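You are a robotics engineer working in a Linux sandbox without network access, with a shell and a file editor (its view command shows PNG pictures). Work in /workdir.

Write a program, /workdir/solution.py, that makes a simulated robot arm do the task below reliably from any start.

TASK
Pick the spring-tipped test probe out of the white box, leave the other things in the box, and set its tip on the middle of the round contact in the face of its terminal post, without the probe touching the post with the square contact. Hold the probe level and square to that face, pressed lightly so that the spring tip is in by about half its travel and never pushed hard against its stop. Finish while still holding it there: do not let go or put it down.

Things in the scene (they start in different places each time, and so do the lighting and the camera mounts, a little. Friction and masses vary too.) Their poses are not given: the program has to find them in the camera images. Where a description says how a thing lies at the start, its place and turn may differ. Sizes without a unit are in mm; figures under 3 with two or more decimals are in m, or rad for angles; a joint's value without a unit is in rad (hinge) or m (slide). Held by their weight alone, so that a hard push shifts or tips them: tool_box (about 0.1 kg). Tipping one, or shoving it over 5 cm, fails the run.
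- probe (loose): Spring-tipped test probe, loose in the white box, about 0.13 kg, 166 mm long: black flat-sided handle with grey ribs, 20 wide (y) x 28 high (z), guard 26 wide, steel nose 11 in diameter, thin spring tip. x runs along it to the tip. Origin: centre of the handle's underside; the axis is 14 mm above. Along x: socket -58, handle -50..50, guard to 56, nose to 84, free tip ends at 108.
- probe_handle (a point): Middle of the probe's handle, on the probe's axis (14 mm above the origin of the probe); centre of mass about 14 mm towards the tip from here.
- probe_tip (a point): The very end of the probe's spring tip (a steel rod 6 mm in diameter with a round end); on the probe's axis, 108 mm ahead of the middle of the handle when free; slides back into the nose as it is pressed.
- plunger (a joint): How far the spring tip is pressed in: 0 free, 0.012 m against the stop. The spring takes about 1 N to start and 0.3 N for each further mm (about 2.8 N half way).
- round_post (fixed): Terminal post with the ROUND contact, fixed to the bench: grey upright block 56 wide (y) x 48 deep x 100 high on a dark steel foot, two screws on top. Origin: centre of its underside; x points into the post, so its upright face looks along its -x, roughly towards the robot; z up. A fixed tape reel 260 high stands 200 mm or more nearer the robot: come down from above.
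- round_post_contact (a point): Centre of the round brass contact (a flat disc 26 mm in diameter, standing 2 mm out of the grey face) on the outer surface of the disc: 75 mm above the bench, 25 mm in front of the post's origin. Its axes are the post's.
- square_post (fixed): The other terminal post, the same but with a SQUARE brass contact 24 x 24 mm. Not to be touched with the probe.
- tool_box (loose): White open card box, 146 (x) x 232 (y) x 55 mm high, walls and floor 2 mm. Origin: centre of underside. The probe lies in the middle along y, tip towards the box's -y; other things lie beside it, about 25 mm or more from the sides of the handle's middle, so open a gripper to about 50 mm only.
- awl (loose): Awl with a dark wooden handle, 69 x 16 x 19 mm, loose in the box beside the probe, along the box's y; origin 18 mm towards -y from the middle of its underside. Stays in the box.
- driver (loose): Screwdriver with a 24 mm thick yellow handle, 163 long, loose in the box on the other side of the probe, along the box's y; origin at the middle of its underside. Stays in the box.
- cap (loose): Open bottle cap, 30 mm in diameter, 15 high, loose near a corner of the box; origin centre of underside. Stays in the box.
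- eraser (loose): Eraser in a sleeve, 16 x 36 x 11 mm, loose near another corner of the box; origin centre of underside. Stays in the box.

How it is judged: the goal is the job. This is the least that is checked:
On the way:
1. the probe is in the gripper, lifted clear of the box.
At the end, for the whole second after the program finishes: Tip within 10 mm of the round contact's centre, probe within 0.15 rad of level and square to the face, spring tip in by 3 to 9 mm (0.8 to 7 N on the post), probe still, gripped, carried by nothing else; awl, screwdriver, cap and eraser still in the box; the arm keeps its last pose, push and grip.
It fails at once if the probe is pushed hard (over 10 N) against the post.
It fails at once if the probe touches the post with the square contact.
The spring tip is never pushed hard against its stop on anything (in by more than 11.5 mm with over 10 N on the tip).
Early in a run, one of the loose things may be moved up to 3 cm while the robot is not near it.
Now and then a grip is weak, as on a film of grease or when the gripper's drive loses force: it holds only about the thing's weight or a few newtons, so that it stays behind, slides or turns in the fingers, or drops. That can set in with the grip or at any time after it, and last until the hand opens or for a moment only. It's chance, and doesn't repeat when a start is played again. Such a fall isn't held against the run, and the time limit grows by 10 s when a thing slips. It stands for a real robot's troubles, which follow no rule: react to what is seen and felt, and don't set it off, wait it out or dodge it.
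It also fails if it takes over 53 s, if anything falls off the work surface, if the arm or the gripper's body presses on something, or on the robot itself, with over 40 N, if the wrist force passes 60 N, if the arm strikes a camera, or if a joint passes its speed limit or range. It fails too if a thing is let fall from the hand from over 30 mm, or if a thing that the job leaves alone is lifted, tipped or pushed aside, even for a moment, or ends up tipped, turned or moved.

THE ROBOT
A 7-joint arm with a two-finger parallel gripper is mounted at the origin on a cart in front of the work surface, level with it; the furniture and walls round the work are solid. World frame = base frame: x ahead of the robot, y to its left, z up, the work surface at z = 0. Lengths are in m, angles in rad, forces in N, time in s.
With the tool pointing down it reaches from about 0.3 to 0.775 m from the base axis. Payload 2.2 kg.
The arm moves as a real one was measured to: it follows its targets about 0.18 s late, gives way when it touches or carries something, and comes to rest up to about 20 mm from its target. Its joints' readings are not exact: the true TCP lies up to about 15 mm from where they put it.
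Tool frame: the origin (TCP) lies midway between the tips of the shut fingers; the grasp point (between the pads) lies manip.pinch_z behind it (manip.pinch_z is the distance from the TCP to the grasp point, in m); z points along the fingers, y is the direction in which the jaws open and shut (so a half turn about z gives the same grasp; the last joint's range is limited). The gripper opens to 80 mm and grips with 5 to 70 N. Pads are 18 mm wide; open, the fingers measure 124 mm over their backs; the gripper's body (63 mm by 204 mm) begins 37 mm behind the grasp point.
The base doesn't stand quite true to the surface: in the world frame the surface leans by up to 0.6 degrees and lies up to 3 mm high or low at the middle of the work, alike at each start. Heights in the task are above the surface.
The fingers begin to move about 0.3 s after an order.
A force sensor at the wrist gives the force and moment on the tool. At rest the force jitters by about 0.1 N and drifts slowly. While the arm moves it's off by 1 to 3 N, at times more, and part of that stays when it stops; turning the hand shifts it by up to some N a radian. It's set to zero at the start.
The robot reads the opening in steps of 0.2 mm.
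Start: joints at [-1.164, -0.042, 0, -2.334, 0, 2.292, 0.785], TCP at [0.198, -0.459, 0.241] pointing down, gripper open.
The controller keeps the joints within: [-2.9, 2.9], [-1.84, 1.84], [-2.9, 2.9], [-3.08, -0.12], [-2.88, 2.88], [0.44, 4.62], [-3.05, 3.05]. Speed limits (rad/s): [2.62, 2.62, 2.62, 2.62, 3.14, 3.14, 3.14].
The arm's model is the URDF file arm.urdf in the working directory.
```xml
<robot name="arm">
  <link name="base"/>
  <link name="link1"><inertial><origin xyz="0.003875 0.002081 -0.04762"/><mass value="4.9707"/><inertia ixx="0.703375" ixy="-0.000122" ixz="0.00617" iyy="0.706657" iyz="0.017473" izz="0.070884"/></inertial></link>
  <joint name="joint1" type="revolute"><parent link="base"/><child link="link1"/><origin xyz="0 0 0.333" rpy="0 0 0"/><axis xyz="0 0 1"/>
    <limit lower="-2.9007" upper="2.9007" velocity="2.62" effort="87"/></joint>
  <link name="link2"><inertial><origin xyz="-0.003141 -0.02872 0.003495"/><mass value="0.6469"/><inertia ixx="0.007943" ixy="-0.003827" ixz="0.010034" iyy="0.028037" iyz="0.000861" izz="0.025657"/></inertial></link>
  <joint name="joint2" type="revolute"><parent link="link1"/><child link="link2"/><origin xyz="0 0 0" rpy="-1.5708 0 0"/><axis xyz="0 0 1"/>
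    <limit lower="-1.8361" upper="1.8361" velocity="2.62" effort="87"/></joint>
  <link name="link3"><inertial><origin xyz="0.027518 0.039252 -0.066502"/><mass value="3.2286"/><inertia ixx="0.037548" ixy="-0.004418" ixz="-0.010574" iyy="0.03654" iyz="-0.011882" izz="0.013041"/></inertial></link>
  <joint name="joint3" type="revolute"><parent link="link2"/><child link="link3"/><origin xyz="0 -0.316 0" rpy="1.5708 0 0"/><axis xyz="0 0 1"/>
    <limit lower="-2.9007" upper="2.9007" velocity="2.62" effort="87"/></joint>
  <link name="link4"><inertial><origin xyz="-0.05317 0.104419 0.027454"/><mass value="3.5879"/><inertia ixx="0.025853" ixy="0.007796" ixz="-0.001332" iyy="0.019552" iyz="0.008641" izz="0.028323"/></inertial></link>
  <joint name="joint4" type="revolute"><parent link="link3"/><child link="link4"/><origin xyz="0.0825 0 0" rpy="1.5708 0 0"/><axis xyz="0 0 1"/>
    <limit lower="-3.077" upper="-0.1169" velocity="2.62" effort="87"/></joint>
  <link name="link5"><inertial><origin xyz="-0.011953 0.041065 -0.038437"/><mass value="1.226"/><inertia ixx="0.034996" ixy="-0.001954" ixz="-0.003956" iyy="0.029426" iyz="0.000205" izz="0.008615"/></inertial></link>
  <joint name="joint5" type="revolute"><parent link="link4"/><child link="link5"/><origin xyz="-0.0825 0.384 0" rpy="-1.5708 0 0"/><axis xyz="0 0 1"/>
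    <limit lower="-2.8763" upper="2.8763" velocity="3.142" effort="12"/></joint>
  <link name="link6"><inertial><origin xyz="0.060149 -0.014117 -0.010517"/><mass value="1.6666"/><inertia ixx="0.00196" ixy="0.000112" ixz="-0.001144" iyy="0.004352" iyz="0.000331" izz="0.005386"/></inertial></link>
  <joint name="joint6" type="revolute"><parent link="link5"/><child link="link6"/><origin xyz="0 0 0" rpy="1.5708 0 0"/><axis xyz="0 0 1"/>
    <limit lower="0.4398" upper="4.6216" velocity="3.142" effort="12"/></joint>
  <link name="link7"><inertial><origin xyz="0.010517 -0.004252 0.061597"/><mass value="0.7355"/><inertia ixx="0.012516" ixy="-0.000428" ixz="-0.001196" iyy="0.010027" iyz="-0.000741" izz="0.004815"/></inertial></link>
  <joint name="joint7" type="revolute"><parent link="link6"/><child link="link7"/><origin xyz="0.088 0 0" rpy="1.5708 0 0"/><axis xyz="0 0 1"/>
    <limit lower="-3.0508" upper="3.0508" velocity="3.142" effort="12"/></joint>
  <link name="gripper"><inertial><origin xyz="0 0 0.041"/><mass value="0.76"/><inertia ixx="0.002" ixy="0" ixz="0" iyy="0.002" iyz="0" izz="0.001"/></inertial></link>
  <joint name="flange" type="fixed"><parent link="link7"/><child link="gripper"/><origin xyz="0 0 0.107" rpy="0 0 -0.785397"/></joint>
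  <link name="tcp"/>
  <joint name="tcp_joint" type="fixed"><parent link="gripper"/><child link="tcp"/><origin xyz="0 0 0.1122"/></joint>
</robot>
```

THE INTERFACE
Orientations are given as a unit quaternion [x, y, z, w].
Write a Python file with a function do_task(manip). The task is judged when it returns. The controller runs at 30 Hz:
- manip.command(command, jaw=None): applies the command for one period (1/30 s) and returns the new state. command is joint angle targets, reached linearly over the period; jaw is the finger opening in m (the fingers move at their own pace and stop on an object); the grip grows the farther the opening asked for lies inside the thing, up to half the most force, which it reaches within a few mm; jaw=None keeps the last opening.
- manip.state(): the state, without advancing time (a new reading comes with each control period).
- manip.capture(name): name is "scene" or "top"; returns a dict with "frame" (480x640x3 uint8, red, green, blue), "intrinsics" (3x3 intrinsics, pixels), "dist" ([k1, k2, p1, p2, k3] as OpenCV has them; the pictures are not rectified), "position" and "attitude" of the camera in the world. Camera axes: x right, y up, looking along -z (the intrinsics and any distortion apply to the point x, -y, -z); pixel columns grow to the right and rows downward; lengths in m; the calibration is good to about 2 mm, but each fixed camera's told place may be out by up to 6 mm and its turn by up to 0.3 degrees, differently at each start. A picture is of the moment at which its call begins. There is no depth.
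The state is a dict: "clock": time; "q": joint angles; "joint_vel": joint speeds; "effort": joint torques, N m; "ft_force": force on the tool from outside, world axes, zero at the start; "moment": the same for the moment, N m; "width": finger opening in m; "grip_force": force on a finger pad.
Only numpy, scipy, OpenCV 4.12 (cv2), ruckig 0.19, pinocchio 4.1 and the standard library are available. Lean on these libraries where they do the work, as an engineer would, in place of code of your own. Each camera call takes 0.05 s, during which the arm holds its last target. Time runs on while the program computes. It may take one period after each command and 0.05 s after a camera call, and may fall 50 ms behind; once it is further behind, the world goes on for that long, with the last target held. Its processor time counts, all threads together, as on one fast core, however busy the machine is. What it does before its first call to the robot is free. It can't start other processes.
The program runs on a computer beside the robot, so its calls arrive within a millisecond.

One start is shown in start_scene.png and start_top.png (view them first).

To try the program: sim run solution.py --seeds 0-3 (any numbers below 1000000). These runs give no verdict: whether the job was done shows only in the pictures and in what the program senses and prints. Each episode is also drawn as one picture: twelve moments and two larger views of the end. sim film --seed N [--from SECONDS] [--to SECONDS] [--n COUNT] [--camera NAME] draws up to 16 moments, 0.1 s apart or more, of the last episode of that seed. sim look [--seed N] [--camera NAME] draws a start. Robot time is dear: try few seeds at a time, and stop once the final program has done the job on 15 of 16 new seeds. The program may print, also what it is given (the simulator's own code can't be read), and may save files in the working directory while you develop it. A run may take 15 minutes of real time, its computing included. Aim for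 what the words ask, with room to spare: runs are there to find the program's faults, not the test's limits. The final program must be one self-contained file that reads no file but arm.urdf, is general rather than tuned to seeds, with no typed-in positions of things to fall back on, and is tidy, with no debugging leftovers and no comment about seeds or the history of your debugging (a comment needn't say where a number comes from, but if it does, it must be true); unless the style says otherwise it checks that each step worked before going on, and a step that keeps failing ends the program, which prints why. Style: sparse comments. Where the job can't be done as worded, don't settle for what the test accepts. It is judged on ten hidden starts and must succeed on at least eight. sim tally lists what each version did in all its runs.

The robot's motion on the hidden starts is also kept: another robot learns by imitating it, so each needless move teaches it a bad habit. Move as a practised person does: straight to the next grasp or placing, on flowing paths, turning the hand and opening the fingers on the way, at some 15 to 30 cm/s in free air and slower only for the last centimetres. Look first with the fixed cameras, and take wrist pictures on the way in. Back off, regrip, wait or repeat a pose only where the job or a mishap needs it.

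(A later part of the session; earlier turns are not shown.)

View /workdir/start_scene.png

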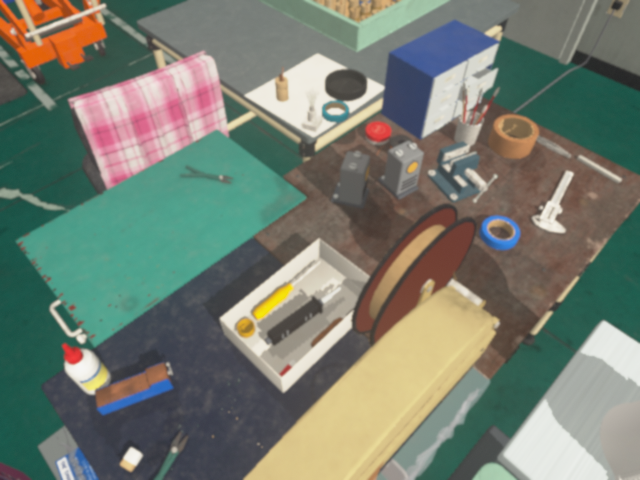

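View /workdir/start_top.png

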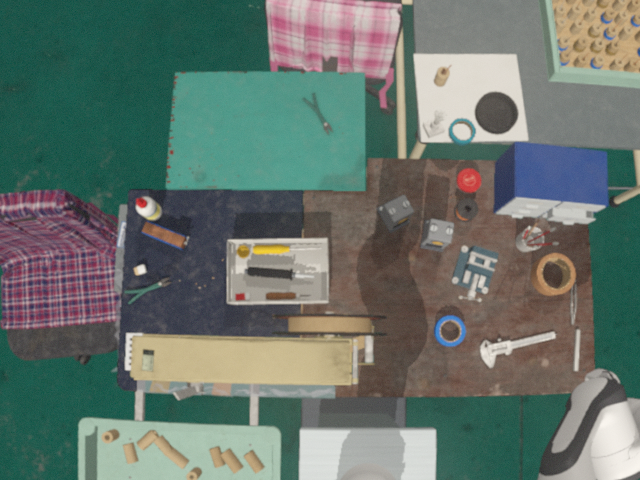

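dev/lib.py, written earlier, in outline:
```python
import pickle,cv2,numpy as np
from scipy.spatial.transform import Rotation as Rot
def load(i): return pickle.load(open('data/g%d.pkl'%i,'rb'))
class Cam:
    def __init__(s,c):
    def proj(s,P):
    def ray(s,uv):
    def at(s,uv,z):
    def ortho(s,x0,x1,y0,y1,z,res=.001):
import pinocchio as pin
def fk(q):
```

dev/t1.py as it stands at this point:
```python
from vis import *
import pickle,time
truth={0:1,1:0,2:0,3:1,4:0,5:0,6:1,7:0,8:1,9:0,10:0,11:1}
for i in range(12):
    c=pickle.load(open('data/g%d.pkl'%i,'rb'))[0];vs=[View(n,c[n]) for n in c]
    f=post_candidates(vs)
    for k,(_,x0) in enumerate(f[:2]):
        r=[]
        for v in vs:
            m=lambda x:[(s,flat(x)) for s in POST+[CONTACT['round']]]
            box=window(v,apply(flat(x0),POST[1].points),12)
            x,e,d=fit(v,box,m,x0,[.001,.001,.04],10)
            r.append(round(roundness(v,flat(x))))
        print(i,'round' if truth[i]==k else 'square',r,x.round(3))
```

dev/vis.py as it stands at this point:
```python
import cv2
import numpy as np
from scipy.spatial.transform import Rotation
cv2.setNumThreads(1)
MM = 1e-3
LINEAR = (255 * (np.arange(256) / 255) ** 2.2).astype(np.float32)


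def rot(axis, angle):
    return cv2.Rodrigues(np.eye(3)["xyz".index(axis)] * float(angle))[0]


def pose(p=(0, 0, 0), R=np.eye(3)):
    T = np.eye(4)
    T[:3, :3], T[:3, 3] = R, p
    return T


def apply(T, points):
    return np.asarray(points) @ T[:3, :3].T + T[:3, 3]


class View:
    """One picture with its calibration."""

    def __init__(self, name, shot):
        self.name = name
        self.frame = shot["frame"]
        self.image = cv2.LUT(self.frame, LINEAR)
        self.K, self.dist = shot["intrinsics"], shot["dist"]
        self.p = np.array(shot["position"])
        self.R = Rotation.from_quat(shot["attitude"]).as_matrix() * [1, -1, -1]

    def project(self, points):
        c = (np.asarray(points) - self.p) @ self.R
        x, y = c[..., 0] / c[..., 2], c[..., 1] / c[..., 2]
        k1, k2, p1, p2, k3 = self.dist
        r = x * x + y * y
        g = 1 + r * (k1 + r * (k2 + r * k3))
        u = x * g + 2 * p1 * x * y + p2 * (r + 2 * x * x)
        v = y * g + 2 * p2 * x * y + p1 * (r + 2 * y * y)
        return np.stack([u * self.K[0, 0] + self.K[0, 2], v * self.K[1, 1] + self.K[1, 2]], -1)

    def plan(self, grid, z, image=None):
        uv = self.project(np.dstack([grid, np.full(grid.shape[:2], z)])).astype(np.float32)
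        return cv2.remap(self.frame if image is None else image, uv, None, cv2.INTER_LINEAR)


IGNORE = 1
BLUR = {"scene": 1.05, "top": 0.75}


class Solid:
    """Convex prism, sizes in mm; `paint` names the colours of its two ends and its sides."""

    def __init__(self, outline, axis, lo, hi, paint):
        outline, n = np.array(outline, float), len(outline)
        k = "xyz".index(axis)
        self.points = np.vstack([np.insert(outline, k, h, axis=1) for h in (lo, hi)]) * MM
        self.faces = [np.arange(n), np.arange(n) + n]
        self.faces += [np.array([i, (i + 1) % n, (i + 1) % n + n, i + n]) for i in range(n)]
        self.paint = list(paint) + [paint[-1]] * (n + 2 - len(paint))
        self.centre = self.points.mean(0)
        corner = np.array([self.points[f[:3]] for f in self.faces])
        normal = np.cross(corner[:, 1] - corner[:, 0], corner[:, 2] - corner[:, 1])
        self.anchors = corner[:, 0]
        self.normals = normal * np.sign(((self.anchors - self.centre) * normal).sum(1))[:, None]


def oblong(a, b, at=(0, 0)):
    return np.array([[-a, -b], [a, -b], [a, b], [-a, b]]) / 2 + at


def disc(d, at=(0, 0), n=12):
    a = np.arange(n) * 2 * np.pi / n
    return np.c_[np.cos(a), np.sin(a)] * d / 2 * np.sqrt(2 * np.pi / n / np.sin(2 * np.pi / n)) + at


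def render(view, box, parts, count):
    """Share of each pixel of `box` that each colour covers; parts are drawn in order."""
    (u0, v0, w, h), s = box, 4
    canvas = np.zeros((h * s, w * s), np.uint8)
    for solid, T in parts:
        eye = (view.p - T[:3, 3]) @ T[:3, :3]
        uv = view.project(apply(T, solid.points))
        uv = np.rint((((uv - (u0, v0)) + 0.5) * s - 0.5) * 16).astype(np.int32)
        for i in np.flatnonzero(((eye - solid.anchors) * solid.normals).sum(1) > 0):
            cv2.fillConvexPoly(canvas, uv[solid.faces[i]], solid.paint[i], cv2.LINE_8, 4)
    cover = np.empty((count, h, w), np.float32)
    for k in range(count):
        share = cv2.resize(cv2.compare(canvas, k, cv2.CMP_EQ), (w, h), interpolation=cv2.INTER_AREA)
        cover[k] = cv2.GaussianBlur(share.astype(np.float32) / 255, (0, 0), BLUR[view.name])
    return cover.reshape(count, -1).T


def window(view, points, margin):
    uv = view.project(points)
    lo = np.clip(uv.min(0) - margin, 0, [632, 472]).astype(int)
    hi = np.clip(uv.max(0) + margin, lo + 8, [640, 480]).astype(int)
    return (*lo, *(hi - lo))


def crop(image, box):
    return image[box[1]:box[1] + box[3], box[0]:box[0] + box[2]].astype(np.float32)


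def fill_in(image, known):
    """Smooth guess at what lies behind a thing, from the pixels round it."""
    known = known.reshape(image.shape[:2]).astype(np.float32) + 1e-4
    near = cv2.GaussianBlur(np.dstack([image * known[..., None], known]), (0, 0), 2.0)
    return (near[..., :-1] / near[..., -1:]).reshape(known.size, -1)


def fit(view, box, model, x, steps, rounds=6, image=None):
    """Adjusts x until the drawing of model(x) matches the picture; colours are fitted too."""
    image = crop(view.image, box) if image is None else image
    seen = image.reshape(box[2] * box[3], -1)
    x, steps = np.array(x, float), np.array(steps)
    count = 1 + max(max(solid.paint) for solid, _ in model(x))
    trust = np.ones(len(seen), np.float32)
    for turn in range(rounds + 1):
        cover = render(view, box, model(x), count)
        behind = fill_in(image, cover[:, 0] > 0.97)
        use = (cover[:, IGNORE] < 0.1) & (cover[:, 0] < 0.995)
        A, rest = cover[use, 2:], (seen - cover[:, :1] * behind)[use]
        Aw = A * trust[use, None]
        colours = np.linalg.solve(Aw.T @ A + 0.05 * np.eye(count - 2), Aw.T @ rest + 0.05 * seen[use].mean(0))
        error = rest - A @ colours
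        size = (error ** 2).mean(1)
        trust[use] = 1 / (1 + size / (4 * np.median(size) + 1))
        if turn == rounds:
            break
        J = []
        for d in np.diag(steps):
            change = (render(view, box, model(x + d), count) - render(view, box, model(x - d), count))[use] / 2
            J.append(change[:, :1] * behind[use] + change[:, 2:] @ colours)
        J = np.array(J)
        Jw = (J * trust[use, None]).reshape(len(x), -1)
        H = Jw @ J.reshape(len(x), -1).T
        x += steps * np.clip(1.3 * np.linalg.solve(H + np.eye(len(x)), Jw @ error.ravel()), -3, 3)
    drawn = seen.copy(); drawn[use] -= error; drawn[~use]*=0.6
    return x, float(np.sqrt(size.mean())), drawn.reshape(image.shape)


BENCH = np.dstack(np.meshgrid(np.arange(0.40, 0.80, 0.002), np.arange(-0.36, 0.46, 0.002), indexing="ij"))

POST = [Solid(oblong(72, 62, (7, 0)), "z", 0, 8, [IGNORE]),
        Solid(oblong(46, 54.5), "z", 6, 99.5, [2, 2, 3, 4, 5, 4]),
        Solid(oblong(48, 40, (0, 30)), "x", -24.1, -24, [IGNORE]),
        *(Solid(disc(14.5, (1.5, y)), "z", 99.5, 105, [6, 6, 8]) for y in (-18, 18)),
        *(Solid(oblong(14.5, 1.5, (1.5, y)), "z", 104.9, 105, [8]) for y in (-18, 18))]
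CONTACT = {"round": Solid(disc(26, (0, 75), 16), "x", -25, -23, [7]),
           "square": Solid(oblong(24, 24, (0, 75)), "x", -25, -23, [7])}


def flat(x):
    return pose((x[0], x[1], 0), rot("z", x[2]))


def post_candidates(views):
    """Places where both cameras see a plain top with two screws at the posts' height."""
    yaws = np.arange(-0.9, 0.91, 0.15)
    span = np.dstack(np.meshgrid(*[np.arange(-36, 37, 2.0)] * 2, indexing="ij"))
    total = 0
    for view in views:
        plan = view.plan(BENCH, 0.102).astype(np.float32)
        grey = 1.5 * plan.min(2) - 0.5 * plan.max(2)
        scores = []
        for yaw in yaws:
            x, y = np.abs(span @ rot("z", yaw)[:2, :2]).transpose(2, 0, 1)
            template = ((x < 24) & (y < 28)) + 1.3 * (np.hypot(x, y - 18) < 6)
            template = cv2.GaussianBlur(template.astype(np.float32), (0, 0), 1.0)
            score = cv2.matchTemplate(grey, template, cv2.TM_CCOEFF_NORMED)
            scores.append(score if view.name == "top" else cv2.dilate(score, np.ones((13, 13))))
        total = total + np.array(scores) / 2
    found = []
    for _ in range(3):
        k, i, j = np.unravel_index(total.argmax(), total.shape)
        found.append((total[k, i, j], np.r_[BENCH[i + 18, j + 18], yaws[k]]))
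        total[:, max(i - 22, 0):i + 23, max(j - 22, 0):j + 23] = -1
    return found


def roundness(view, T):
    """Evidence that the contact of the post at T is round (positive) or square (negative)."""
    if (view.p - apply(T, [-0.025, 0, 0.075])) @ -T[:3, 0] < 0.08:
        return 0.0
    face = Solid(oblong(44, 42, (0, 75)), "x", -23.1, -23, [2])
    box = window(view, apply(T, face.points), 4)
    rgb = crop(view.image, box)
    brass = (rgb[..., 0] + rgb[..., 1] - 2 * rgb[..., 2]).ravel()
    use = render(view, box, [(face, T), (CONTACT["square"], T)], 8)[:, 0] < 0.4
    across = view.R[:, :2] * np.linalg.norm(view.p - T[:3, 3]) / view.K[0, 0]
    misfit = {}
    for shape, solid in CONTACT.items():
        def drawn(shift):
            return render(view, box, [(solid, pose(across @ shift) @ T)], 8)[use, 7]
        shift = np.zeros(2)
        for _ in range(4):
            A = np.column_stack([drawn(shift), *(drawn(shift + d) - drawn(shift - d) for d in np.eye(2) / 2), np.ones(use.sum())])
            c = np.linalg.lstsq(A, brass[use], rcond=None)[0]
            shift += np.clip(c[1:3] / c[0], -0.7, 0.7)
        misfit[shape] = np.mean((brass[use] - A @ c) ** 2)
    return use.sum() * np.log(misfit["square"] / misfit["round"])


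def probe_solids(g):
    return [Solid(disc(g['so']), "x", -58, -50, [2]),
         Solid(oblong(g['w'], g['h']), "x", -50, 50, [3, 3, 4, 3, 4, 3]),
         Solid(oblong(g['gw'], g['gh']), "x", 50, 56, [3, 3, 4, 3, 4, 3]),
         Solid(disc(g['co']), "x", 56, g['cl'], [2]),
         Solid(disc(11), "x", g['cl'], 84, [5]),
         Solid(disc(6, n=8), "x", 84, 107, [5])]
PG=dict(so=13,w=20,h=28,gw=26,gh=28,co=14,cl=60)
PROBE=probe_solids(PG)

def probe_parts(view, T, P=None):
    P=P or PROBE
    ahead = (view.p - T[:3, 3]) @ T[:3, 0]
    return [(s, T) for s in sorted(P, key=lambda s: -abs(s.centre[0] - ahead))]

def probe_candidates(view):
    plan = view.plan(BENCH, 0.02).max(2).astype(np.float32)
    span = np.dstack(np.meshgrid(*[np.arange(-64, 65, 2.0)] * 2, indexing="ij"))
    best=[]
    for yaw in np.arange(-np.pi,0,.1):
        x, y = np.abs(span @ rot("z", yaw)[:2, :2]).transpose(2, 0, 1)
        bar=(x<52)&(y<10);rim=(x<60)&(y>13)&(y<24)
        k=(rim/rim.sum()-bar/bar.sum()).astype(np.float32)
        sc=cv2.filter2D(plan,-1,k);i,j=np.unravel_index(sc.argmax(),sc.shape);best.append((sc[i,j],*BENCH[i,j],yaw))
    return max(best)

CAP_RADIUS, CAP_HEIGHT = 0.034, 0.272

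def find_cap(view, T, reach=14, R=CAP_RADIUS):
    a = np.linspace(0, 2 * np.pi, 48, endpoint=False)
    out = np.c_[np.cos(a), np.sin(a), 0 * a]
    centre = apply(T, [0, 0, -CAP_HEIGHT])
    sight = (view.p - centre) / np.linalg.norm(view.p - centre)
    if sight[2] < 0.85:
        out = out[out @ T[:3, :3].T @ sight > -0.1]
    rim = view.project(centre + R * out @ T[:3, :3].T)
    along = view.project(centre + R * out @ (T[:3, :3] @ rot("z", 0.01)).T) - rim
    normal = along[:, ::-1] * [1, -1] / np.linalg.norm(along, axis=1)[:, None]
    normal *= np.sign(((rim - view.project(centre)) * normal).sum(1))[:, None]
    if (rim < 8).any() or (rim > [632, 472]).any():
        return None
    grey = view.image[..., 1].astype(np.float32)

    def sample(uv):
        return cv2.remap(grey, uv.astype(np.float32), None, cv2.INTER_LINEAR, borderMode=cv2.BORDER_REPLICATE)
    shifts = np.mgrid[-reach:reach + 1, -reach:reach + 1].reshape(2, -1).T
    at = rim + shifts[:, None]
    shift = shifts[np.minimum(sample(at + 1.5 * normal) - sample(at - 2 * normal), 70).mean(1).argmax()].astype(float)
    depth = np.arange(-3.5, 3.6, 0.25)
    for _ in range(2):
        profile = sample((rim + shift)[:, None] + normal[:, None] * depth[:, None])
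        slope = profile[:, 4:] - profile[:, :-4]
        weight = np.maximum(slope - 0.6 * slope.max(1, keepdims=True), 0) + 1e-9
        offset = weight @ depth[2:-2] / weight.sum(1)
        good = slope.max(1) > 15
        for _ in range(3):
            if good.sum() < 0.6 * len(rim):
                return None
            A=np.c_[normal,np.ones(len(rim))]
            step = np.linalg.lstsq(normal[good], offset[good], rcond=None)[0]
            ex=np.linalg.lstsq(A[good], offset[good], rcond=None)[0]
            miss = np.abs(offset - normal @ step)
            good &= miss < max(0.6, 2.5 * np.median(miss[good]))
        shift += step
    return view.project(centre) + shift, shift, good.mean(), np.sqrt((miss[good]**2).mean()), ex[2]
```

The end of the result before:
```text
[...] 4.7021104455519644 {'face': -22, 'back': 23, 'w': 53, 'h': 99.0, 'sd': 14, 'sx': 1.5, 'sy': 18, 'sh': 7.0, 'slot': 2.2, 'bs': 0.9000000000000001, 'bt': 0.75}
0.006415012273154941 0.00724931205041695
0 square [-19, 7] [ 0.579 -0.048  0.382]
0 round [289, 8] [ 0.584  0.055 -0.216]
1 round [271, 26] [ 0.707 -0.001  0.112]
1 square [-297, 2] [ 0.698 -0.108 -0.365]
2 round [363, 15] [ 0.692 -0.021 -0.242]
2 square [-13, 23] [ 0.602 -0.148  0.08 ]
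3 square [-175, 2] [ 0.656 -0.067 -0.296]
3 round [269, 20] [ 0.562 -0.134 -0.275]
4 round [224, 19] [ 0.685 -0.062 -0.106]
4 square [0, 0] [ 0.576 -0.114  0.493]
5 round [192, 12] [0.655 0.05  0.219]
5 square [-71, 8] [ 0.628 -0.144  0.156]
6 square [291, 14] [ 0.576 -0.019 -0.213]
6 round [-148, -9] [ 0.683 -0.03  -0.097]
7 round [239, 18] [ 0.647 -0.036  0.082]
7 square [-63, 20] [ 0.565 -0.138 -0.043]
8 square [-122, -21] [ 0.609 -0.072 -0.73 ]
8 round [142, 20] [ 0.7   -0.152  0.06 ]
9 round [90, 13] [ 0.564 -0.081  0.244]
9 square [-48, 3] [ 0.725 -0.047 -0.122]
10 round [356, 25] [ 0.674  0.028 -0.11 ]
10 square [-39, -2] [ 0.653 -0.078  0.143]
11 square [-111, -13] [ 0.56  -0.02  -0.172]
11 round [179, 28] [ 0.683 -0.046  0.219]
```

```bash
cd /workdir; cat > dev/t4.py <<'E'
from vis import *
import lib,pickle
from scipy.optimize import least_squares
log,shots=pickle.load(open('log/ex.pkl','rb'))
def l6(q):
    lib.fk(q);return lib.D.oMi[6].homogeneous.copy()
obs=[]
for si,(s,c) in enumerate(shots):
    for n in c:
        v=View(n,c[n]);T=lib.fk(s['q']).homogeneous;r=find_cap(v,T)
        if r is None: continue
        c0=r[0];a=np.linspace(0,2*np.pi,72,endpoint=False);d=np.c_[np.cos(a),np.sin(a)];rr=np.arange(4,42,.25)
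        pr=cv2.remap(v.frame[...,1].astype(np.float32),(c0+d[:,None]*rr[:,None]).astype(np.float32),None,cv2.INTER_LINEAR)
        sl=pr[:,4:]-pr[:,:-4];P=[]
        for k in range(72):
            j=np.flatnonzero(sl[k]>18)
            if len(j)==0:continue
            seg=sl[k,j[0]:j[0]+12];j=j[0]+seg.argmax()
            if pr[k,min(j+10,len(rr)-1)]>150 and (n=='top' or d[k,1]>-.15): P.append(c0+d[k]*rr[j+2])
        obs.append((v,l6(s['q']),np.array(P),si))
def rim(x,T,n):
    a=np.linspace(0,2*np.pi,720);L=np.c_[x[0]*np.cos(a),0*a,x[1]*np.sin(a)]@(rot('z',x[2])@rot('x',x[3])).T+[.088+x[4],x[5],x[6]]
    return apply(T,L)
def res(x,o,shift):
    v,T,P,_=o;uv=v.project(rim(x,T,v.name))+shift;d=P[:,None]-uv;j=np.linalg.norm(d,axis=2).argmin(1).clip(0,718)
    t=uv[j+1]-uv[j];t/=np.linalg.norm(t,axis=1)[:,None];d=P-uv[j];return d[:,0]*t[:,1]-d[:,1]*t[:,0]
def f(z): return np.concatenate([res(np.r_[z[:4],0,.055,0],o,z[4+2*i:6+2*i]) for i,o in enumerate(obs)])
print(l6(shots[2][0]['q']).round(2))
r=least_squares(f,np.r_[.033,.033,0,0,np.tile([-1,-4],len(obs))],loss='soft_l1',f_scale=.3,x_scale=np.r_[.001,.001,.03,.03,np.ones(2*len(obs))])
print(r.x[:4],np.median(abs(r.fun)));ims=[]
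for i,o in enumerate(obs):
    print(o[0].name,r.x[4+2*i:6+2*i].round(2))
    uv=o[0].project(rim(np.r_[r.x[:4],0,.055,0],o[1],0))+r.x[4+2*i:6+2*i];c=uv.mean(0).astype(int)-36
    im=cv2.resize(o[0].frame[max(c[1],0):c[1]+72,c[0]:c[0]+72],None,fx=6,fy=6,interpolation=cv2.INTER_CUBIC);c[1]=max(c[1],0)
    for p in uv[::12]:cv2.circle(im,((p-c+.5)*6).astype(int),1,(0,255,0),-1)
    for p in o[2]:cv2.circle(im,((p-c+.5)*6).astype(int),1,(255,0,0),-1)
    ims.append(cv2.resize(im,(432,432)))
cv2.imwrite('pics/p.png',np.vstack([np.hstack(ims[1:5]),np.hstack(ims[-6:-2])])[:,:,::-1])
E
python3 dev/t4.py
```

View /workdir/pics/p.png

```text
[[ 0.97  0.02  0.26  0.47]
 [ 0.26  0.   -0.97  0.13]
 [-0.02  1.   -0.    0.36]
 [ 0.    0.    0.    1.  ]]
[ 0.03490708  0.0339197  -0.21577801 -0.00071198] 0.1767905283262113
top [-1.99 -5.26]
scene [-1.33 -3.29]
top [-1.34 -3.95]
scene [-1.13 -2.17]
top [-1.11 -3.35]
scene [-1.31 -3.89]
top [-1.31 -4.  ]
top [-0.15 -4.28]
scene [-0.08 -2.73]
top [-0.07 -3.45]
top [ 0.95 -3.9 ]
scene [ 1.21 -2.66]
top [ 1.05 -2.91]
```

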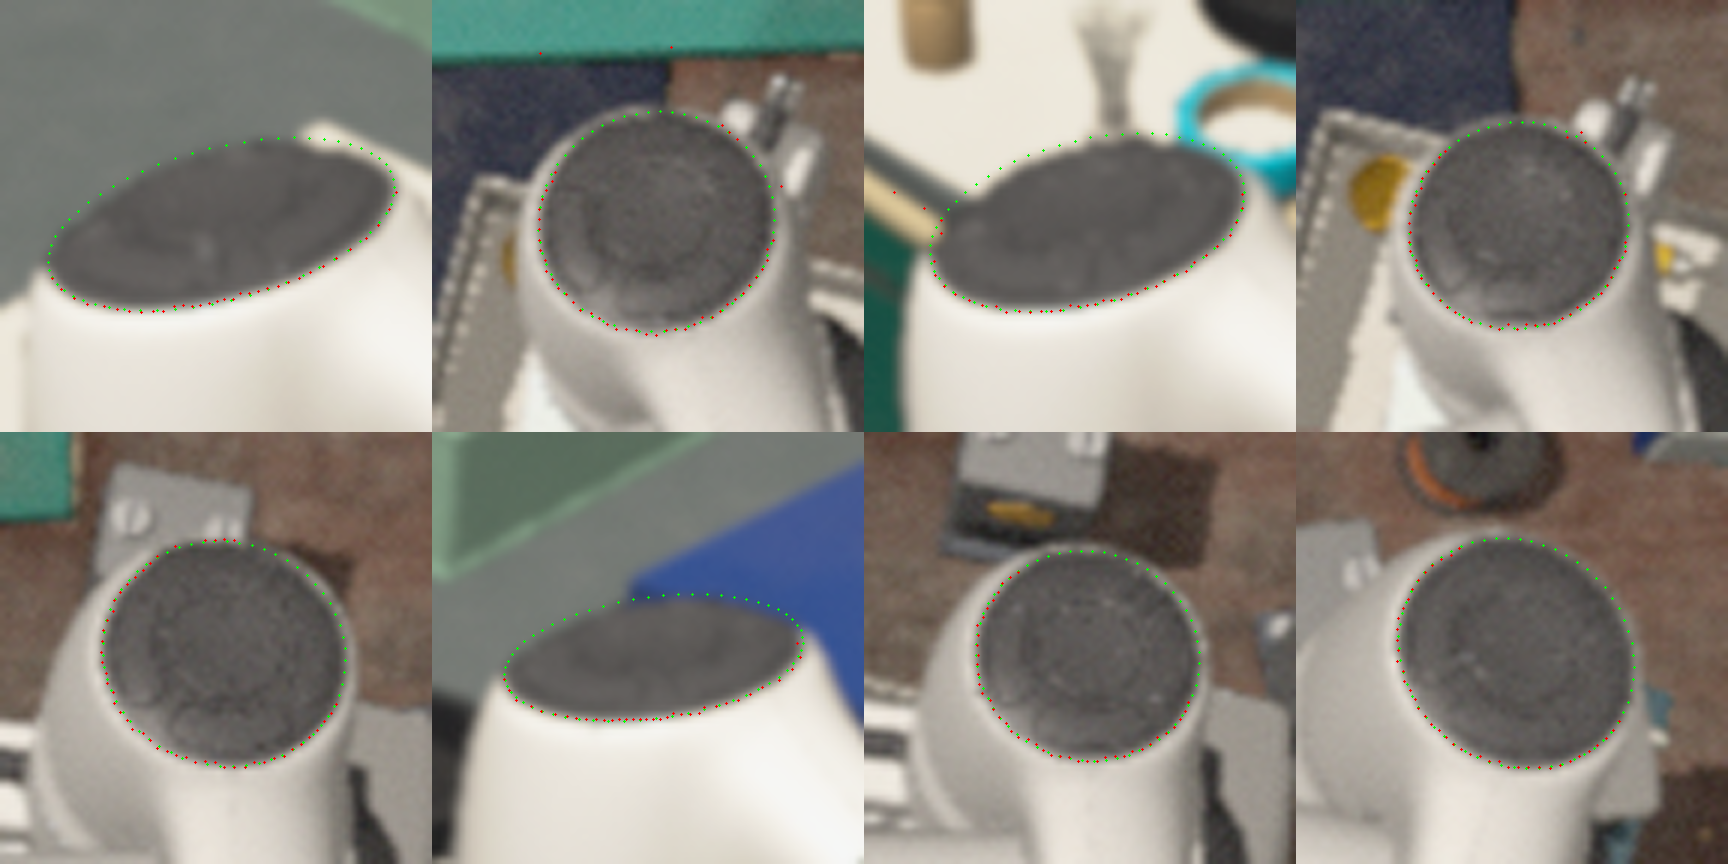

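```bash
cd /workdir; cat > dev/m.py <<'E'
from lib import *
log,shots=pickle.load(open('log/ex.pkl','rb'))
t=np.array([s['clock'] for _,s in log]);qc=np.array([q for q,_ in log]);q=np.array([s['q'] for _,s in log]);v=np.array([s['joint_vel'] for _,s in log]);ef=np.array([s['effort'] for _,s in log])
a=np.gradient(np.gradient(q,t,axis=0),t,axis=0)
J=np.array([pin.computeFrameJacobian(M,D,x,M.getFrameId('gripper'),pin.LOCAL_WORLD_ALIGNED).copy() for x in q])
tau=np.array([pin.rnea(M,D,x,y,z).copy() for x,y,z in zip(q,v,a)]);g=np.array([pin.computeGeneralizedGravity(M,D,x).copy() for x in q])
K=np.diag([40,30,50,25,35,25,10.])+J.transpose(0,2,1)@np.diag([750,750,750,15,15,15.])@J
Kd=np.diag([4,6,5,5,3,2,1.])+J.transpose(0,2,1)@np.diag([37,37,37,2,2,2.])@J
for d in (0,.03,.06,.09,.12):
    e=np.array([np.interp(t-d,t,qc[:,j]) for j in range(7)]).T-q
    u=(K@e[...,None])[...,0]-(Kd@v[...,None])[...,0]-(tau-g)
    o=[]
    for j in (0,1,3,5,6):
        m=abs(v[:,j])>.03;A=np.c_[np.sign(v[m,j]),v[m,j],np.ones(m.sum())];c=np.linalg.lstsq(A,u[m,j],rcond=None)[0];o.append((c.round(2),(u[m,j]-A@c).std().round(2)))
    print(d,o)
e=np.array([np.interp(t-.06,t,qc[:,j]) for j in range(7)]).T-q
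u=(K@e[...,None])[...,0]-(Kd@v[...,None])[...,0]-(tau-g)
plot([('j%d u,effort-model,5v'%(j+1),np.c_[u[:,j],(ef-tau)[:,j],np.clip(5*v[:,j],-1,1)]) for j in (0,1,3,5,6)],t,'pics/p.png')
E
python3 dev/m.py
```

View /workdir/pics/p.png

```text
0 [(array([ 2.36, 19.4 , -0.11]), np.float64(3.02)), (array([ 2.39, 17.56, -2.63]), np.float64(3.81)), (array([ 2.26, 14.81,  1.63]), np.float64(2.99)), (array([ 0.7 , -2.43,  0.47]), np.float64(0.47)), (array([ 0.44,  1.32, -0.11]), np.float64(0.51))]
0.03 [(array([ 1.97, 14.54, -0.34]), np.float64(2.05)), (array([ 2.01, 14.43, -2.67]), np.float64(2.84)), (array([ 2.06, 11.65,  1.82]), np.float64(2.24)), (array([ 0.68, -2.22,  0.45]), np.float64(0.4)), (array([ 0.47,  0.73, -0.04]), np.float64(0.3))]
0.06 [(array([ 1.67,  9.36, -0.51]), np.float64(1.25)), (array([ 1.71, 10.65, -2.71]), np.float64(1.93)), (array([1.85, 8.26, 2.02]), np.float64(1.51)), (array([ 0.65, -2.  ,  0.42]), np.float64(0.34)), (array([0.51, 0.12, 0.04]), np.float64(0.12))]
0.09 [(array([ 1.44,  3.93, -0.66]), np.float64(0.66)), (array([ 1.49,  6.24, -2.75]), np.float64(1.11)), (array([1.64, 4.71, 2.23]), np.float64(0.82)), (array([ 0.62, -1.77,  0.4 ]), np.float64(0.28)), (array([ 0.55, -0.51,  0.11]), np.float64(0.08))]
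0.12 [(array([ 1.25, -1.69, -0.78]), np.float64(0.4)), (array([ 1.35,  1.28, -2.79]), np.float64(0.57)), (array([1.42, 1.03, 2.45]), np.float64(0.37)), (array([ 0.59, -1.53,  0.38]), np.float64(0.22)), (array([ 0.61, -1.15,  0.19]), np.float64(0.19))]
```

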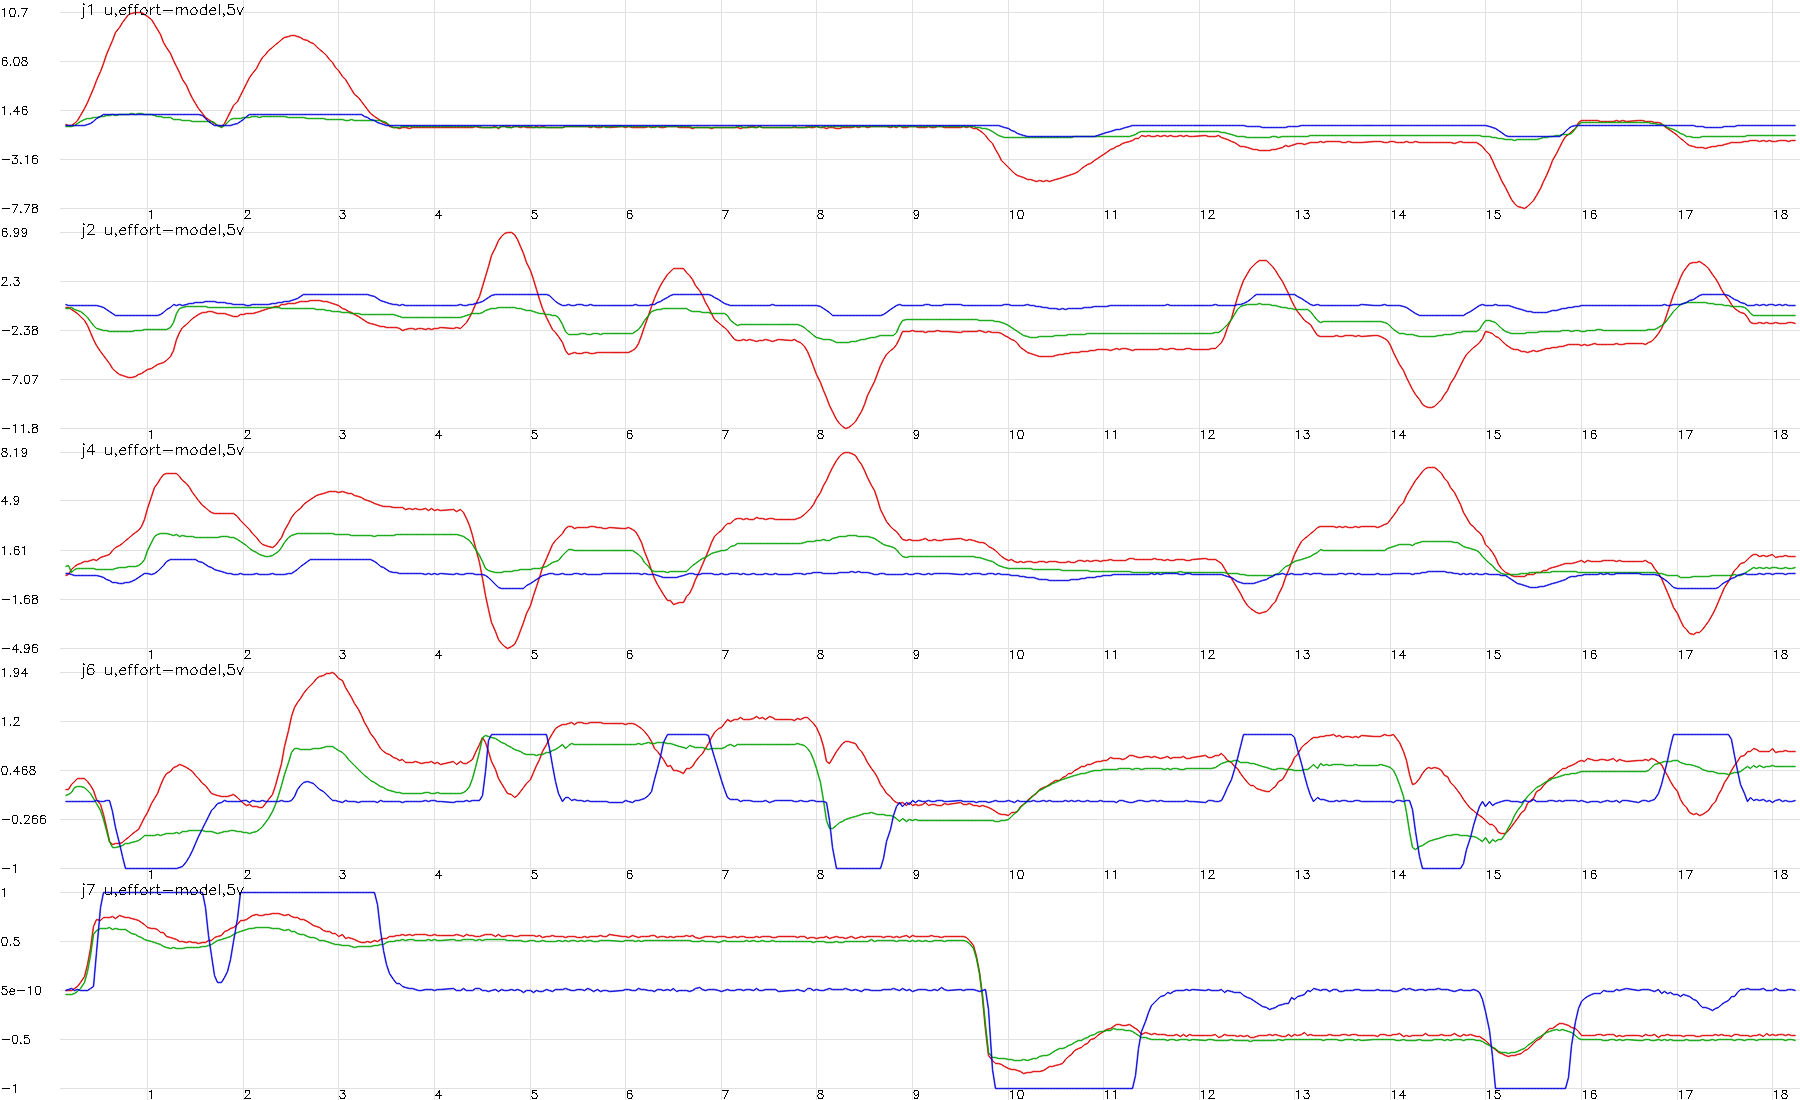

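```bash
cd /workdir; cat > dev/m.py <<'E'
from lib import *
from scipy.optimize import nnls
np.set_printoptions(suppress=True,linewidth=200)
log,shots=pickle.load(open('log/ex.pkl','rb'))
t=np.array([s['clock'] for _,s in log]);qc=np.array([q for q,_ in log]);q=np.array([s['q'] for _,s in log]);v=np.array([s['joint_vel'] for _,s in log]);ef=np.array([s['effort'] for _,s in log])
a=np.gradient(np.gradient(q,t,axis=0),t,axis=0)
tau=np.array([pin.rnea(M,D,x,y,z).copy() for x,y,z in zip(q,v,a)]);g=np.array([pin.computeGeneralizedGravity(M,D,x).copy() for x in q])
for fr in ('gripper','tcp'):
  J=np.array([pin.computeFrameJacobian(M,D,x,M.getFrameId(fr),pin.LOCAL_WORLD_ALIGNED).copy() for x in q])
  A1=J[:,:3].transpose(0,2,1)@J[:,:3];A2=J[:,3:].transpose(0,2,1)@J[:,3:]
  for d in (0,.015,.03,.06,.09):
    e=np.array([np.interp(t-d,t,qc[:,j]) for j in range(7)]).T-q
    cols=[]
    for w in (e,-v):
        cols+=[w*[40,30,50,25,35,25,10] if w is e else w*[4,6,5,5,3,2,1],(A1@w[...,None])[...,0],(A2@w[...,None])[...,0]]
    cols+=[J[:,2]]
    A=np.array([c.ravel() for c in cols]).T;y=(ef-g).ravel();c=np.linalg.lstsq(A,y,rcond=None)[0];print(fr,d,c.round(2),(y-A@c).std().round(3))
for j in (0,1,3,5,6):
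    m=abs(v[:,j])>.03;A=np.c_[np.sign(v[m,j]),v[m,j],a[m,j],J[m,2,j]];u=(ef-tau)[m,j];c=np.linalg.lstsq(A[:,:3+(j in(1,3,5))],u,rcond=None)[0];print(j,c.round(2))
print((ef-tau)[:,[2,4]].min(0),(ef-tau)[:,[2,4]].max(0))
E
python3 dev/m.py
```

```text
gripper 0 [  0.52 260.82  12.46   0.57  37.12   2.38   0.91] 0.289
gripper 0.015 [  0.61 289.24  13.19   0.68  37.71   2.33   0.67] 0.247
gripper 0.03 [  0.71 323.    13.74   0.8   38.3    2.22   0.4 ] 0.195
gripper 0.06 [  0.93 394.52  14.22   0.98  37.03   1.86  -0.16] 0.095
gripper 0.09 [  1.1  458.48  14.33   1.01  31.18   1.44  -0.64] 0.138
tcp 0 [  0.57 238.79  10.19   0.63  33.38   1.96   0.84] 0.323
tcp 0.015 [  0.67 263.25  10.68   0.74  33.68   1.89   0.61] 0.29
tcp 0.03 [  0.78 291.9   10.96   0.86  33.91   1.78   0.35] 0.253
tcp 0.06 [  1.02 350.57  10.98   1.05  32.04   1.44  -0.18] 0.2
tcp 0.09 [  1.22 399.59  10.77   1.07  26.09   1.08  -0.61] 0.228
0 [ 0.94 -0.11  0.12]
1 [1.12 0.42 0.19 2.97]
3 [1.04 0.68 0.11 3.12]
5 [ 0.61 -0.18  0.06  1.24]
6 [0.51 0.04 0.04]
[-0.9013754  -0.25319807] [1.03916526 0.37770904]
```

```bash
cd /workdir; mkdir -p looks; time (for s in $(seq 20 79); do for c in scene top; do f=$(sim look --seed $s --camera $c | awk '{print $2}'); mv $f looks/${s}_$c.png; done; done); ls looks | wc -l; python3 -c "
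import cv2;print(cv2.imread('looks/20_top.png').shape)"; sim tally
```

```text
120
(480, 640, 3)
version 1, dev/grab.py: 2 runs, on seeds 0-1; peak wrist force 0 N, highest fall 0 mm
version 2, dev/grab.py: 10 runs, on seeds 2-11; peak wrist force 0 N, highest fall 0 mm
version 3, dev/explore.py: 1 runs, on seeds 2; peak wrist force 2 N, highest fall 0 mm
The program as it stands hasn't run.

real	2m45.520s
user	0m2.791s
sys	0m0.738s
```

```bash
cd /workdir; sed -i 's/rgb = crop(view.image, box)/rgb = crop(view.frame, box)/' dev/vis.py; cat > dev/mklooks.py <<'E'
import pickle,cv2,numpy as np
from vis import View
from scipy.spatial.transform import Rotation
ref=pickle.load(open('data/g10.pkl','rb'))[0];out={}
sift=cv2.SIFT_create(contrastThreshold=.01)
R={}
for n in ref:
    v=View(n,ref[n]);k,d=sift.detectAndCompute(cv2.cvtColor(v.frame,cv2.COLOR_RGB2GRAY),None)
    uv=np.array([p.pt for p in k]);r=np.c_[cv2.undistortPoints(uv[:,None],v.K,v.dist)[:,0],np.ones(len(uv))]@v.R.T
    P=v.p+r*((.005-v.p[2])/r[:,2:]);m=(P[:,0]>.22)&(P[:,0]<1.)&(abs(P[:,1])<.6);R[n]=(v,P[m],d[m])
for s in range(20,80):
    c={}
    for n in ref:
        v,P,d=R[n];im=cv2.imread(f'looks/{s}_{n}.png')[:,:,::-1].copy();k,e=sift.detectAndCompute(cv2.cvtColor(im,cv2.COLOR_RGB2GRAY),None)
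        mm=[a for a,b in cv2.BFMatcher().knnMatch(d,e,k=2) if a.distance<.75*b.distance]
        X=P[[a.queryIdx for a in mm]];u=np.array([k[a.trainIdx].pt for a in mm])
        ok,rv,tv,inl=cv2.solvePnPRansac(X,u,v.K,v.dist,reprojectionError=1.0,iterationsCount=500)
        Rc=cv2.Rodrigues(rv)[0].T
        c[n]=dict(frame=im,intrinsics=v.K,dist=v.dist,position=(-Rc@tv).ravel(),attitude=Rotation.from_matrix(Rc*[1,-1,-1]).as_quat())
    out[s]=c
pickle.dump(out,open('looks/all.pkl','wb'))
E
python3 dev/mklooks.py; cat > dev/t1.py <<'E'
from vis import *
import pickle,time
from multiprocessing import Pool
np.set_printoptions(suppress=True,linewidth=200)
L=pickle.load(open('looks/all.pkl','rb'))
def one(i):
    c=L[i];vs=[View(n,c[n]) for n in c]
    f=post_candidates(vs);X=[];r=[]
    for k,(_,x0) in enumerate(f[:2]):
        e=[]
        for v in vs:
            m=lambda x:[(s,flat(x)) for s in POST+[CONTACT['round']]]
            box=window(v,apply(flat(x0),POST[1].points),12)
            x,_,d=fit(v,box,m,x0,[.001,.001,.04],10)
            e.append(round(roundness(v,flat(x))))
        X.append(x);r.append(e)
    k=int(sum(r[1])>sum(r[0]));a,b=X[k],X[1-k];rel=apply(np.linalg.inv(flat(a)),[b[0],b[1],0])
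    return i,np.round([s for s,_ in f],2),r[k],r[1-k],a.round(3),rel[:2].round(3),round(b[2]-a[2],2),np.round(probe_candidates(vs[1])[1:],3),'<<<' if rel[0]<0 and abs(rel[1])<.09 else ''
for o in Pool(4).map(one,L): print(*o)
E
python3 dev/t1.py
```

```text
20 [0.9  0.9  0.56] [154, 24] [-456, 4] [0.668 0.003 0.244] [-0.086 -0.078] -0.69 [ 0.52   0.232 -1.442] <<<
21 [0.9  0.89 0.54] [254, 24] [-251, 6] [ 0.654  0.002 -0.04 ] [-0.1   -0.064] -0.35 [ 0.542  0.178 -1.942] <<<
22 [0.91 0.9  0.54] [182, 15] [-545, -26] [ 0.688 -0.034  0.176] [0.038 0.098] -0.4 [ 0.538  0.182 -1.342] 
23 [0.85 0.84 0.5 ] [-9, 0] [-33, 0] [ 0.596 -0.137  0.103] [0.032 0.094] 0.01 [ 0.546  0.208 -1.942] 
24 [0.9  0.83 0.53] [244, 15] [-337, -48] [ 0.594 -0.024 -0.026] [ 0.115 -0.024] -0.36 [ 0.51   0.236 -1.642] 
25 [0.9  0.88 0.54] [276, 14] [-70, -1] [ 0.618 -0.019 -0.128] [-0.011 -0.093] 0.12 [ 0.566  0.182 -1.542] 
26 [0.91 0.91 0.53] [217, 13] [-55, 36] [0.565 0.03  0.064] [ 0.035 -0.11 ] -0.07 [ 0.496  0.298 -1.542] 
27 [0.9  0.9  0.56] [81, 0] [-100, 8] [ 0.588 -0.11   0.268] [0.096 0.167] -0.14 [ 0.588  0.278 -1.742] 
28 [0.91 0.81 0.58] [122, 0] [-278, -6] [ 0.614 -0.036  0.274] [ 0.087 -0.073] -0.6 [ 0.55   0.216 -1.742] 
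29 [0.91 0.88 0.58] [221, 14] [-103, -10] [ 0.558 -0.016 -0.163] [ 0.126 -0.083] 0.26 [ 0.536  0.18  -1.742] 
30 [0.92 0.91 0.54] [336, 30] [-115, -8] [ 0.692 -0.031 -0.162] [-0.109 -0.044] 0.39 [ 0.548  0.286 -1.642] <<<
31 [0.9  0.85 0.57] [173, 13] [-100, 15] [ 0.647 -0.148  0.085] [0.032 0.092] 0.0 [ 0.626  0.184 -1.742] 
32 [0.89 0.86 0.57] [332, 16] [-356, -16] [ 0.596  0.    -0.219] [ 0.107 -0.008] -0.42 [ 0.594  0.204 -1.642] 
33 [0.91 0.9  0.55] [475, 11] [-147, -4] [ 0.69   0.091 -0.15 ] [-0.024 -0.112] 0.3 [ 0.542  0.204 -1.742] 
34 [0.89 0.86 0.54] [181, 33] [-428, -11] [ 0.654 -0.126  0.039] [0.021 0.098] -0.5 [ 0.538  0.22  -1.342] 
35 [0.9  0.89 0.52] [336, 17] [-60, 8] [ 0.624  0.076 -0.174] [-0.006 -0.1  ] 0.38 [ 0.508  0.234 -1.142] 
36 [0.91 0.77 0.54] [-10, 30] [15, 3] [ 0.702 -0.094 -0.205] [-0.136  0.091] 0.42 [ 0.544  0.232 -1.542] 
37 [0.9  0.88 0.52] [121, 0] [-505, -11] [ 0.575 -0.049  0.197] [0.121 0.016] -0.71 [ 0.608  0.214 -1.542] 
38 [0.88 0.86 0.55] [208, 29] [-365, -1] [ 0.596 -0.148 -0.098] [0.058 0.097] -0.04 [ 0.596  0.202 -1.442] 
39 [0.9  0.86 0.53] [500, 70] [-429, -17] [ 0.697 -0.104 -0.195] [-0.131  0.025] -0.42 [ 0.59   0.18  -1.742] <<<
40 [0.63 0.62 0.59] [0, 15] [0, 0] [ 0.675 -0.152 -0.164] [-0.021  0.564] -0.59 [ 0.55   0.206 -1.942] 
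41 [0.88 0.86 0.53] [362, 27] [-44, 0] [ 0.717 -0.047 -0.161] [-0.084 -0.065] 0.54 [ 0.574  0.266 -1.342] <<<
42 [0.86 0.8  0.54] [349, 46] [-544, 2] [ 0.707 -0.103 -0.21 ] [-0.027  0.107] -0.34 [ 0.498  0.284 -1.342] 
43 [0.88 0.87 0.55] [370, 12] [-338, -22] [ 0.652  0.015 -0.223] [-0.006 -0.119] -0.21 [ 0.582  0.252 -1.442] 
44 [0.88 0.85 0.52] [137, 14] [-56, 0] [ 0.656 -0.104  0.091] [-0.053  0.08 ] 0.32 [ 0.584  0.222 -1.342] <<<
45 [0.83 0.81 0.56] [222, 41] [-90, 0] [ 0.636 -0.126 -0.246] [-0.057  0.096] 0.17 [ 0.556  0.254 -1.342] 
46 [0.89 0.86 0.56] [260, 53] [-302, -22] [ 0.65  -0.113 -0.271] [0.018 0.103] -0.13 [ 0.596  0.178 -1.442] 
47 [0.89 0.87 0.58] [222, 38] [-100, -21] [0.698 0.06  0.125] [-0.061 -0.203] -0.09 [ 0.576  0.188 -1.742] 
48 [0.9  0.89 0.55] [299, 25] [-146, -7] [ 0.574 -0.103 -0.158] [0.107 0.073] 0.22 [ 0.54   0.192 -1.442] 
49 [0.9  0.79 0.53] [79, 16] [-294, 10] [ 0.558 -0.038  0.2  ] [ 0.107 -0.114] -0.59 [ 0.544  0.168 -1.342] 
50 [0.89 0.87 0.51] [205, 11] [-429, 18] [0.606 0.034 0.156] [ 0.073 -0.132] -0.31 [ 0.552  0.284 -1.242] 
51 [0.91 0.89 0.61] [242, 0] [-51, 0] [ 0.582  0.022 -0.007] [ 0.107 -0.075] 0.5 [ 0.576  0.2   -1.742] 
52 [0.89 0.85 0.56] [173, 24] [-154, 0] [ 0.682 -0.086  0.051] [-0.104  0.165] -0.04 [ 0.582  0.282 -2.042] 
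53 [0.91 0.87 0.55] [118, 17] [-134, -9] [ 0.655 -0.14   0.28 ] [0.033 0.147] -0.46 [ 0.568  0.276 -1.242] 
54 [0.9  0.83 0.54] [213, 3] [-31, 0] [ 0.671 -0.069 -0.146] [-0.119  0.06 ] 0.45 [ 0.59   0.238 -1.642] <<<
55 [0.89 0.89 0.56] [181, 10] [-204, -19] [ 0.578 -0.031 -0.124] [0.042 0.135] 0.19 [ 0.598  0.302 -1.642] 
56 [0.91 0.89 0.55] [262, 42] [-28, 8] [0.695 0.099 0.197] [-0.12  -0.127] 0.0 [ 0.532  0.21  -1.442] 
57 [0.9  0.86 0.57] [126, 28] [-67, -12] [ 0.605 -0.068  0.205] [0.113 0.034] -0.26 [ 0.612  0.196 -1.642] 
58 [0.9  0.88 0.54] [303, 13] [-280, -8] [ 0.607  0.016 -0.29 ] [ 0.108 -0.016] 0.07 [ 0.556  0.28  -1.842] 
59 [0.88 0.87 0.6 ] [193, 9] [-284, -4] [0.712 0.088 0.25 ] [-0.144 -0.148] -0.65 [ 0.56   0.184 -1.542] 
60 [0.89 0.88 0.51] [233, 33] [-166, -61] [ 0.637  0.037 -0.023] [-0.021 -0.14 ] -0.43 [ 0.52   0.296 -1.042] 
61 [0.91 0.86 0.54] [444, 15] [-325, 11] [ 0.583 -0.05  -0.295] [ 0.107 -0.05 ] -0.12 [ 0.556  0.302 -1.342] 
62 [0.9  0.86 0.55] [283, 44] [-146, -1] [ 0.697 -0.034 -0.196] [ 0.008 -0.094] 0.26 [ 0.568  0.258 -1.642] 
63 [0.9  0.88 0.57] [242, 40] [-67, 1] [ 0.617 -0.024 -0.015] [-0.066 -0.109] 0.2 [ 0.588  0.174 -1.642] 
64 [0.91 0.9  0.59] [172, 16] [-60, 3] [0.61  0.009 0.2  ] [-0.022 -0.093] 0.02 [ 0.54   0.256 -1.642] 
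65 [0.89 0.88 0.53] [443, 25] [-176, 24] [ 0.704  0.052 -0.201] [-0.093 -0.135] 0.16 [ 0.582  0.18  -1.942] 
66 [0.89 0.85 0.52] [268, 32] [-286, -18] [ 0.646 -0.14  -0.17 ] [0.009 0.128] -0.12 [ 0.602  0.292 -1.542] 
67 [0.9  0.85 0.6 ] [299, 23] [-224, 1] [ 0.721 -0.058 -0.247] [-0.111 -0.024] -0.18 [ 0.608  0.148 -1.742] <<<
68 [0.91 0.86 0.56] [214, 12] [-118, -19] [ 0.546 -0.029 -0.224] [0.099 0.124] 0.39 [ 0.522  0.186 -1.442] 
69 [0.9  0.89 0.52] [285, 30] [-14, 5] [0.705 0.049 0.015] [-0.018 -0.137] 0.56 [ 0.508  0.284 -1.442] 
70 [0.87 0.86 0.55] [222, 19] [-88, 0] [0.663 0.017 0.047] [-0.057 -0.093] -0.25 [ 0.544  0.198 -1.442] 
71 [0.87 0.87 0.52] [184, 17] [-216, -3] [ 0.7   -0.04   0.267] [-0.155 -0.044] -0.61 [ 0.6    0.152 -1.542] <<<
72 [0.89 0.88 0.53] [198, 44] [-119, -1] [ 0.66  -0.077 -0.07 ] [-0.102  0.112] -0.27 [ 0.598  0.252 -1.942] 
73 [0.91 0.89 0.5 ] [126, 20] [-249, 12] [ 0.632 -0.017  0.214] [-0.067 -0.071] -0.62 [ 0.584  0.17  -1.342] <<<
74 [0.9  0.89 0.56] [227, 46] [0, 0] [ 0.671 -0.066  0.062] [-0.096  0.049] 0.64 [ 0.54   0.174 -1.342] <<<
75 [0.89 0.87 0.58] [177, 20] [-408, 0] [ 0.596 -0.14  -0.163] [0.037 0.144] -0.41 [ 0.558  0.254 -1.342] 
76 [0.89 0.84 0.53] [-6, 0] [-188, -27] [0.597 0.024 0.274] [ 0.032 -0.173] -0.56 [ 0.596  0.234 -1.242] 
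77 [0.9  0.89 0.52] [320, 11] [-120, 3] [ 0.684 -0.012 -0.304] [-0.103 -0.005] 0.12 [ 0.584  0.196 -1.842] <<<
78 [0.88 0.86 0.51] [400, 8] [-32, 0] [ 0.707  0.067 -0.126] [-0.027 -0.166] 0.57 [ 0.562  0.294 -1.442] 
79 [0.89 0.87 0.53] [512, 32] [-13, 26] [ 0.684  0.133 -0.204] [ 0.038 -0.222] 0.65 [ 0.562  0.27  -1.942]
```

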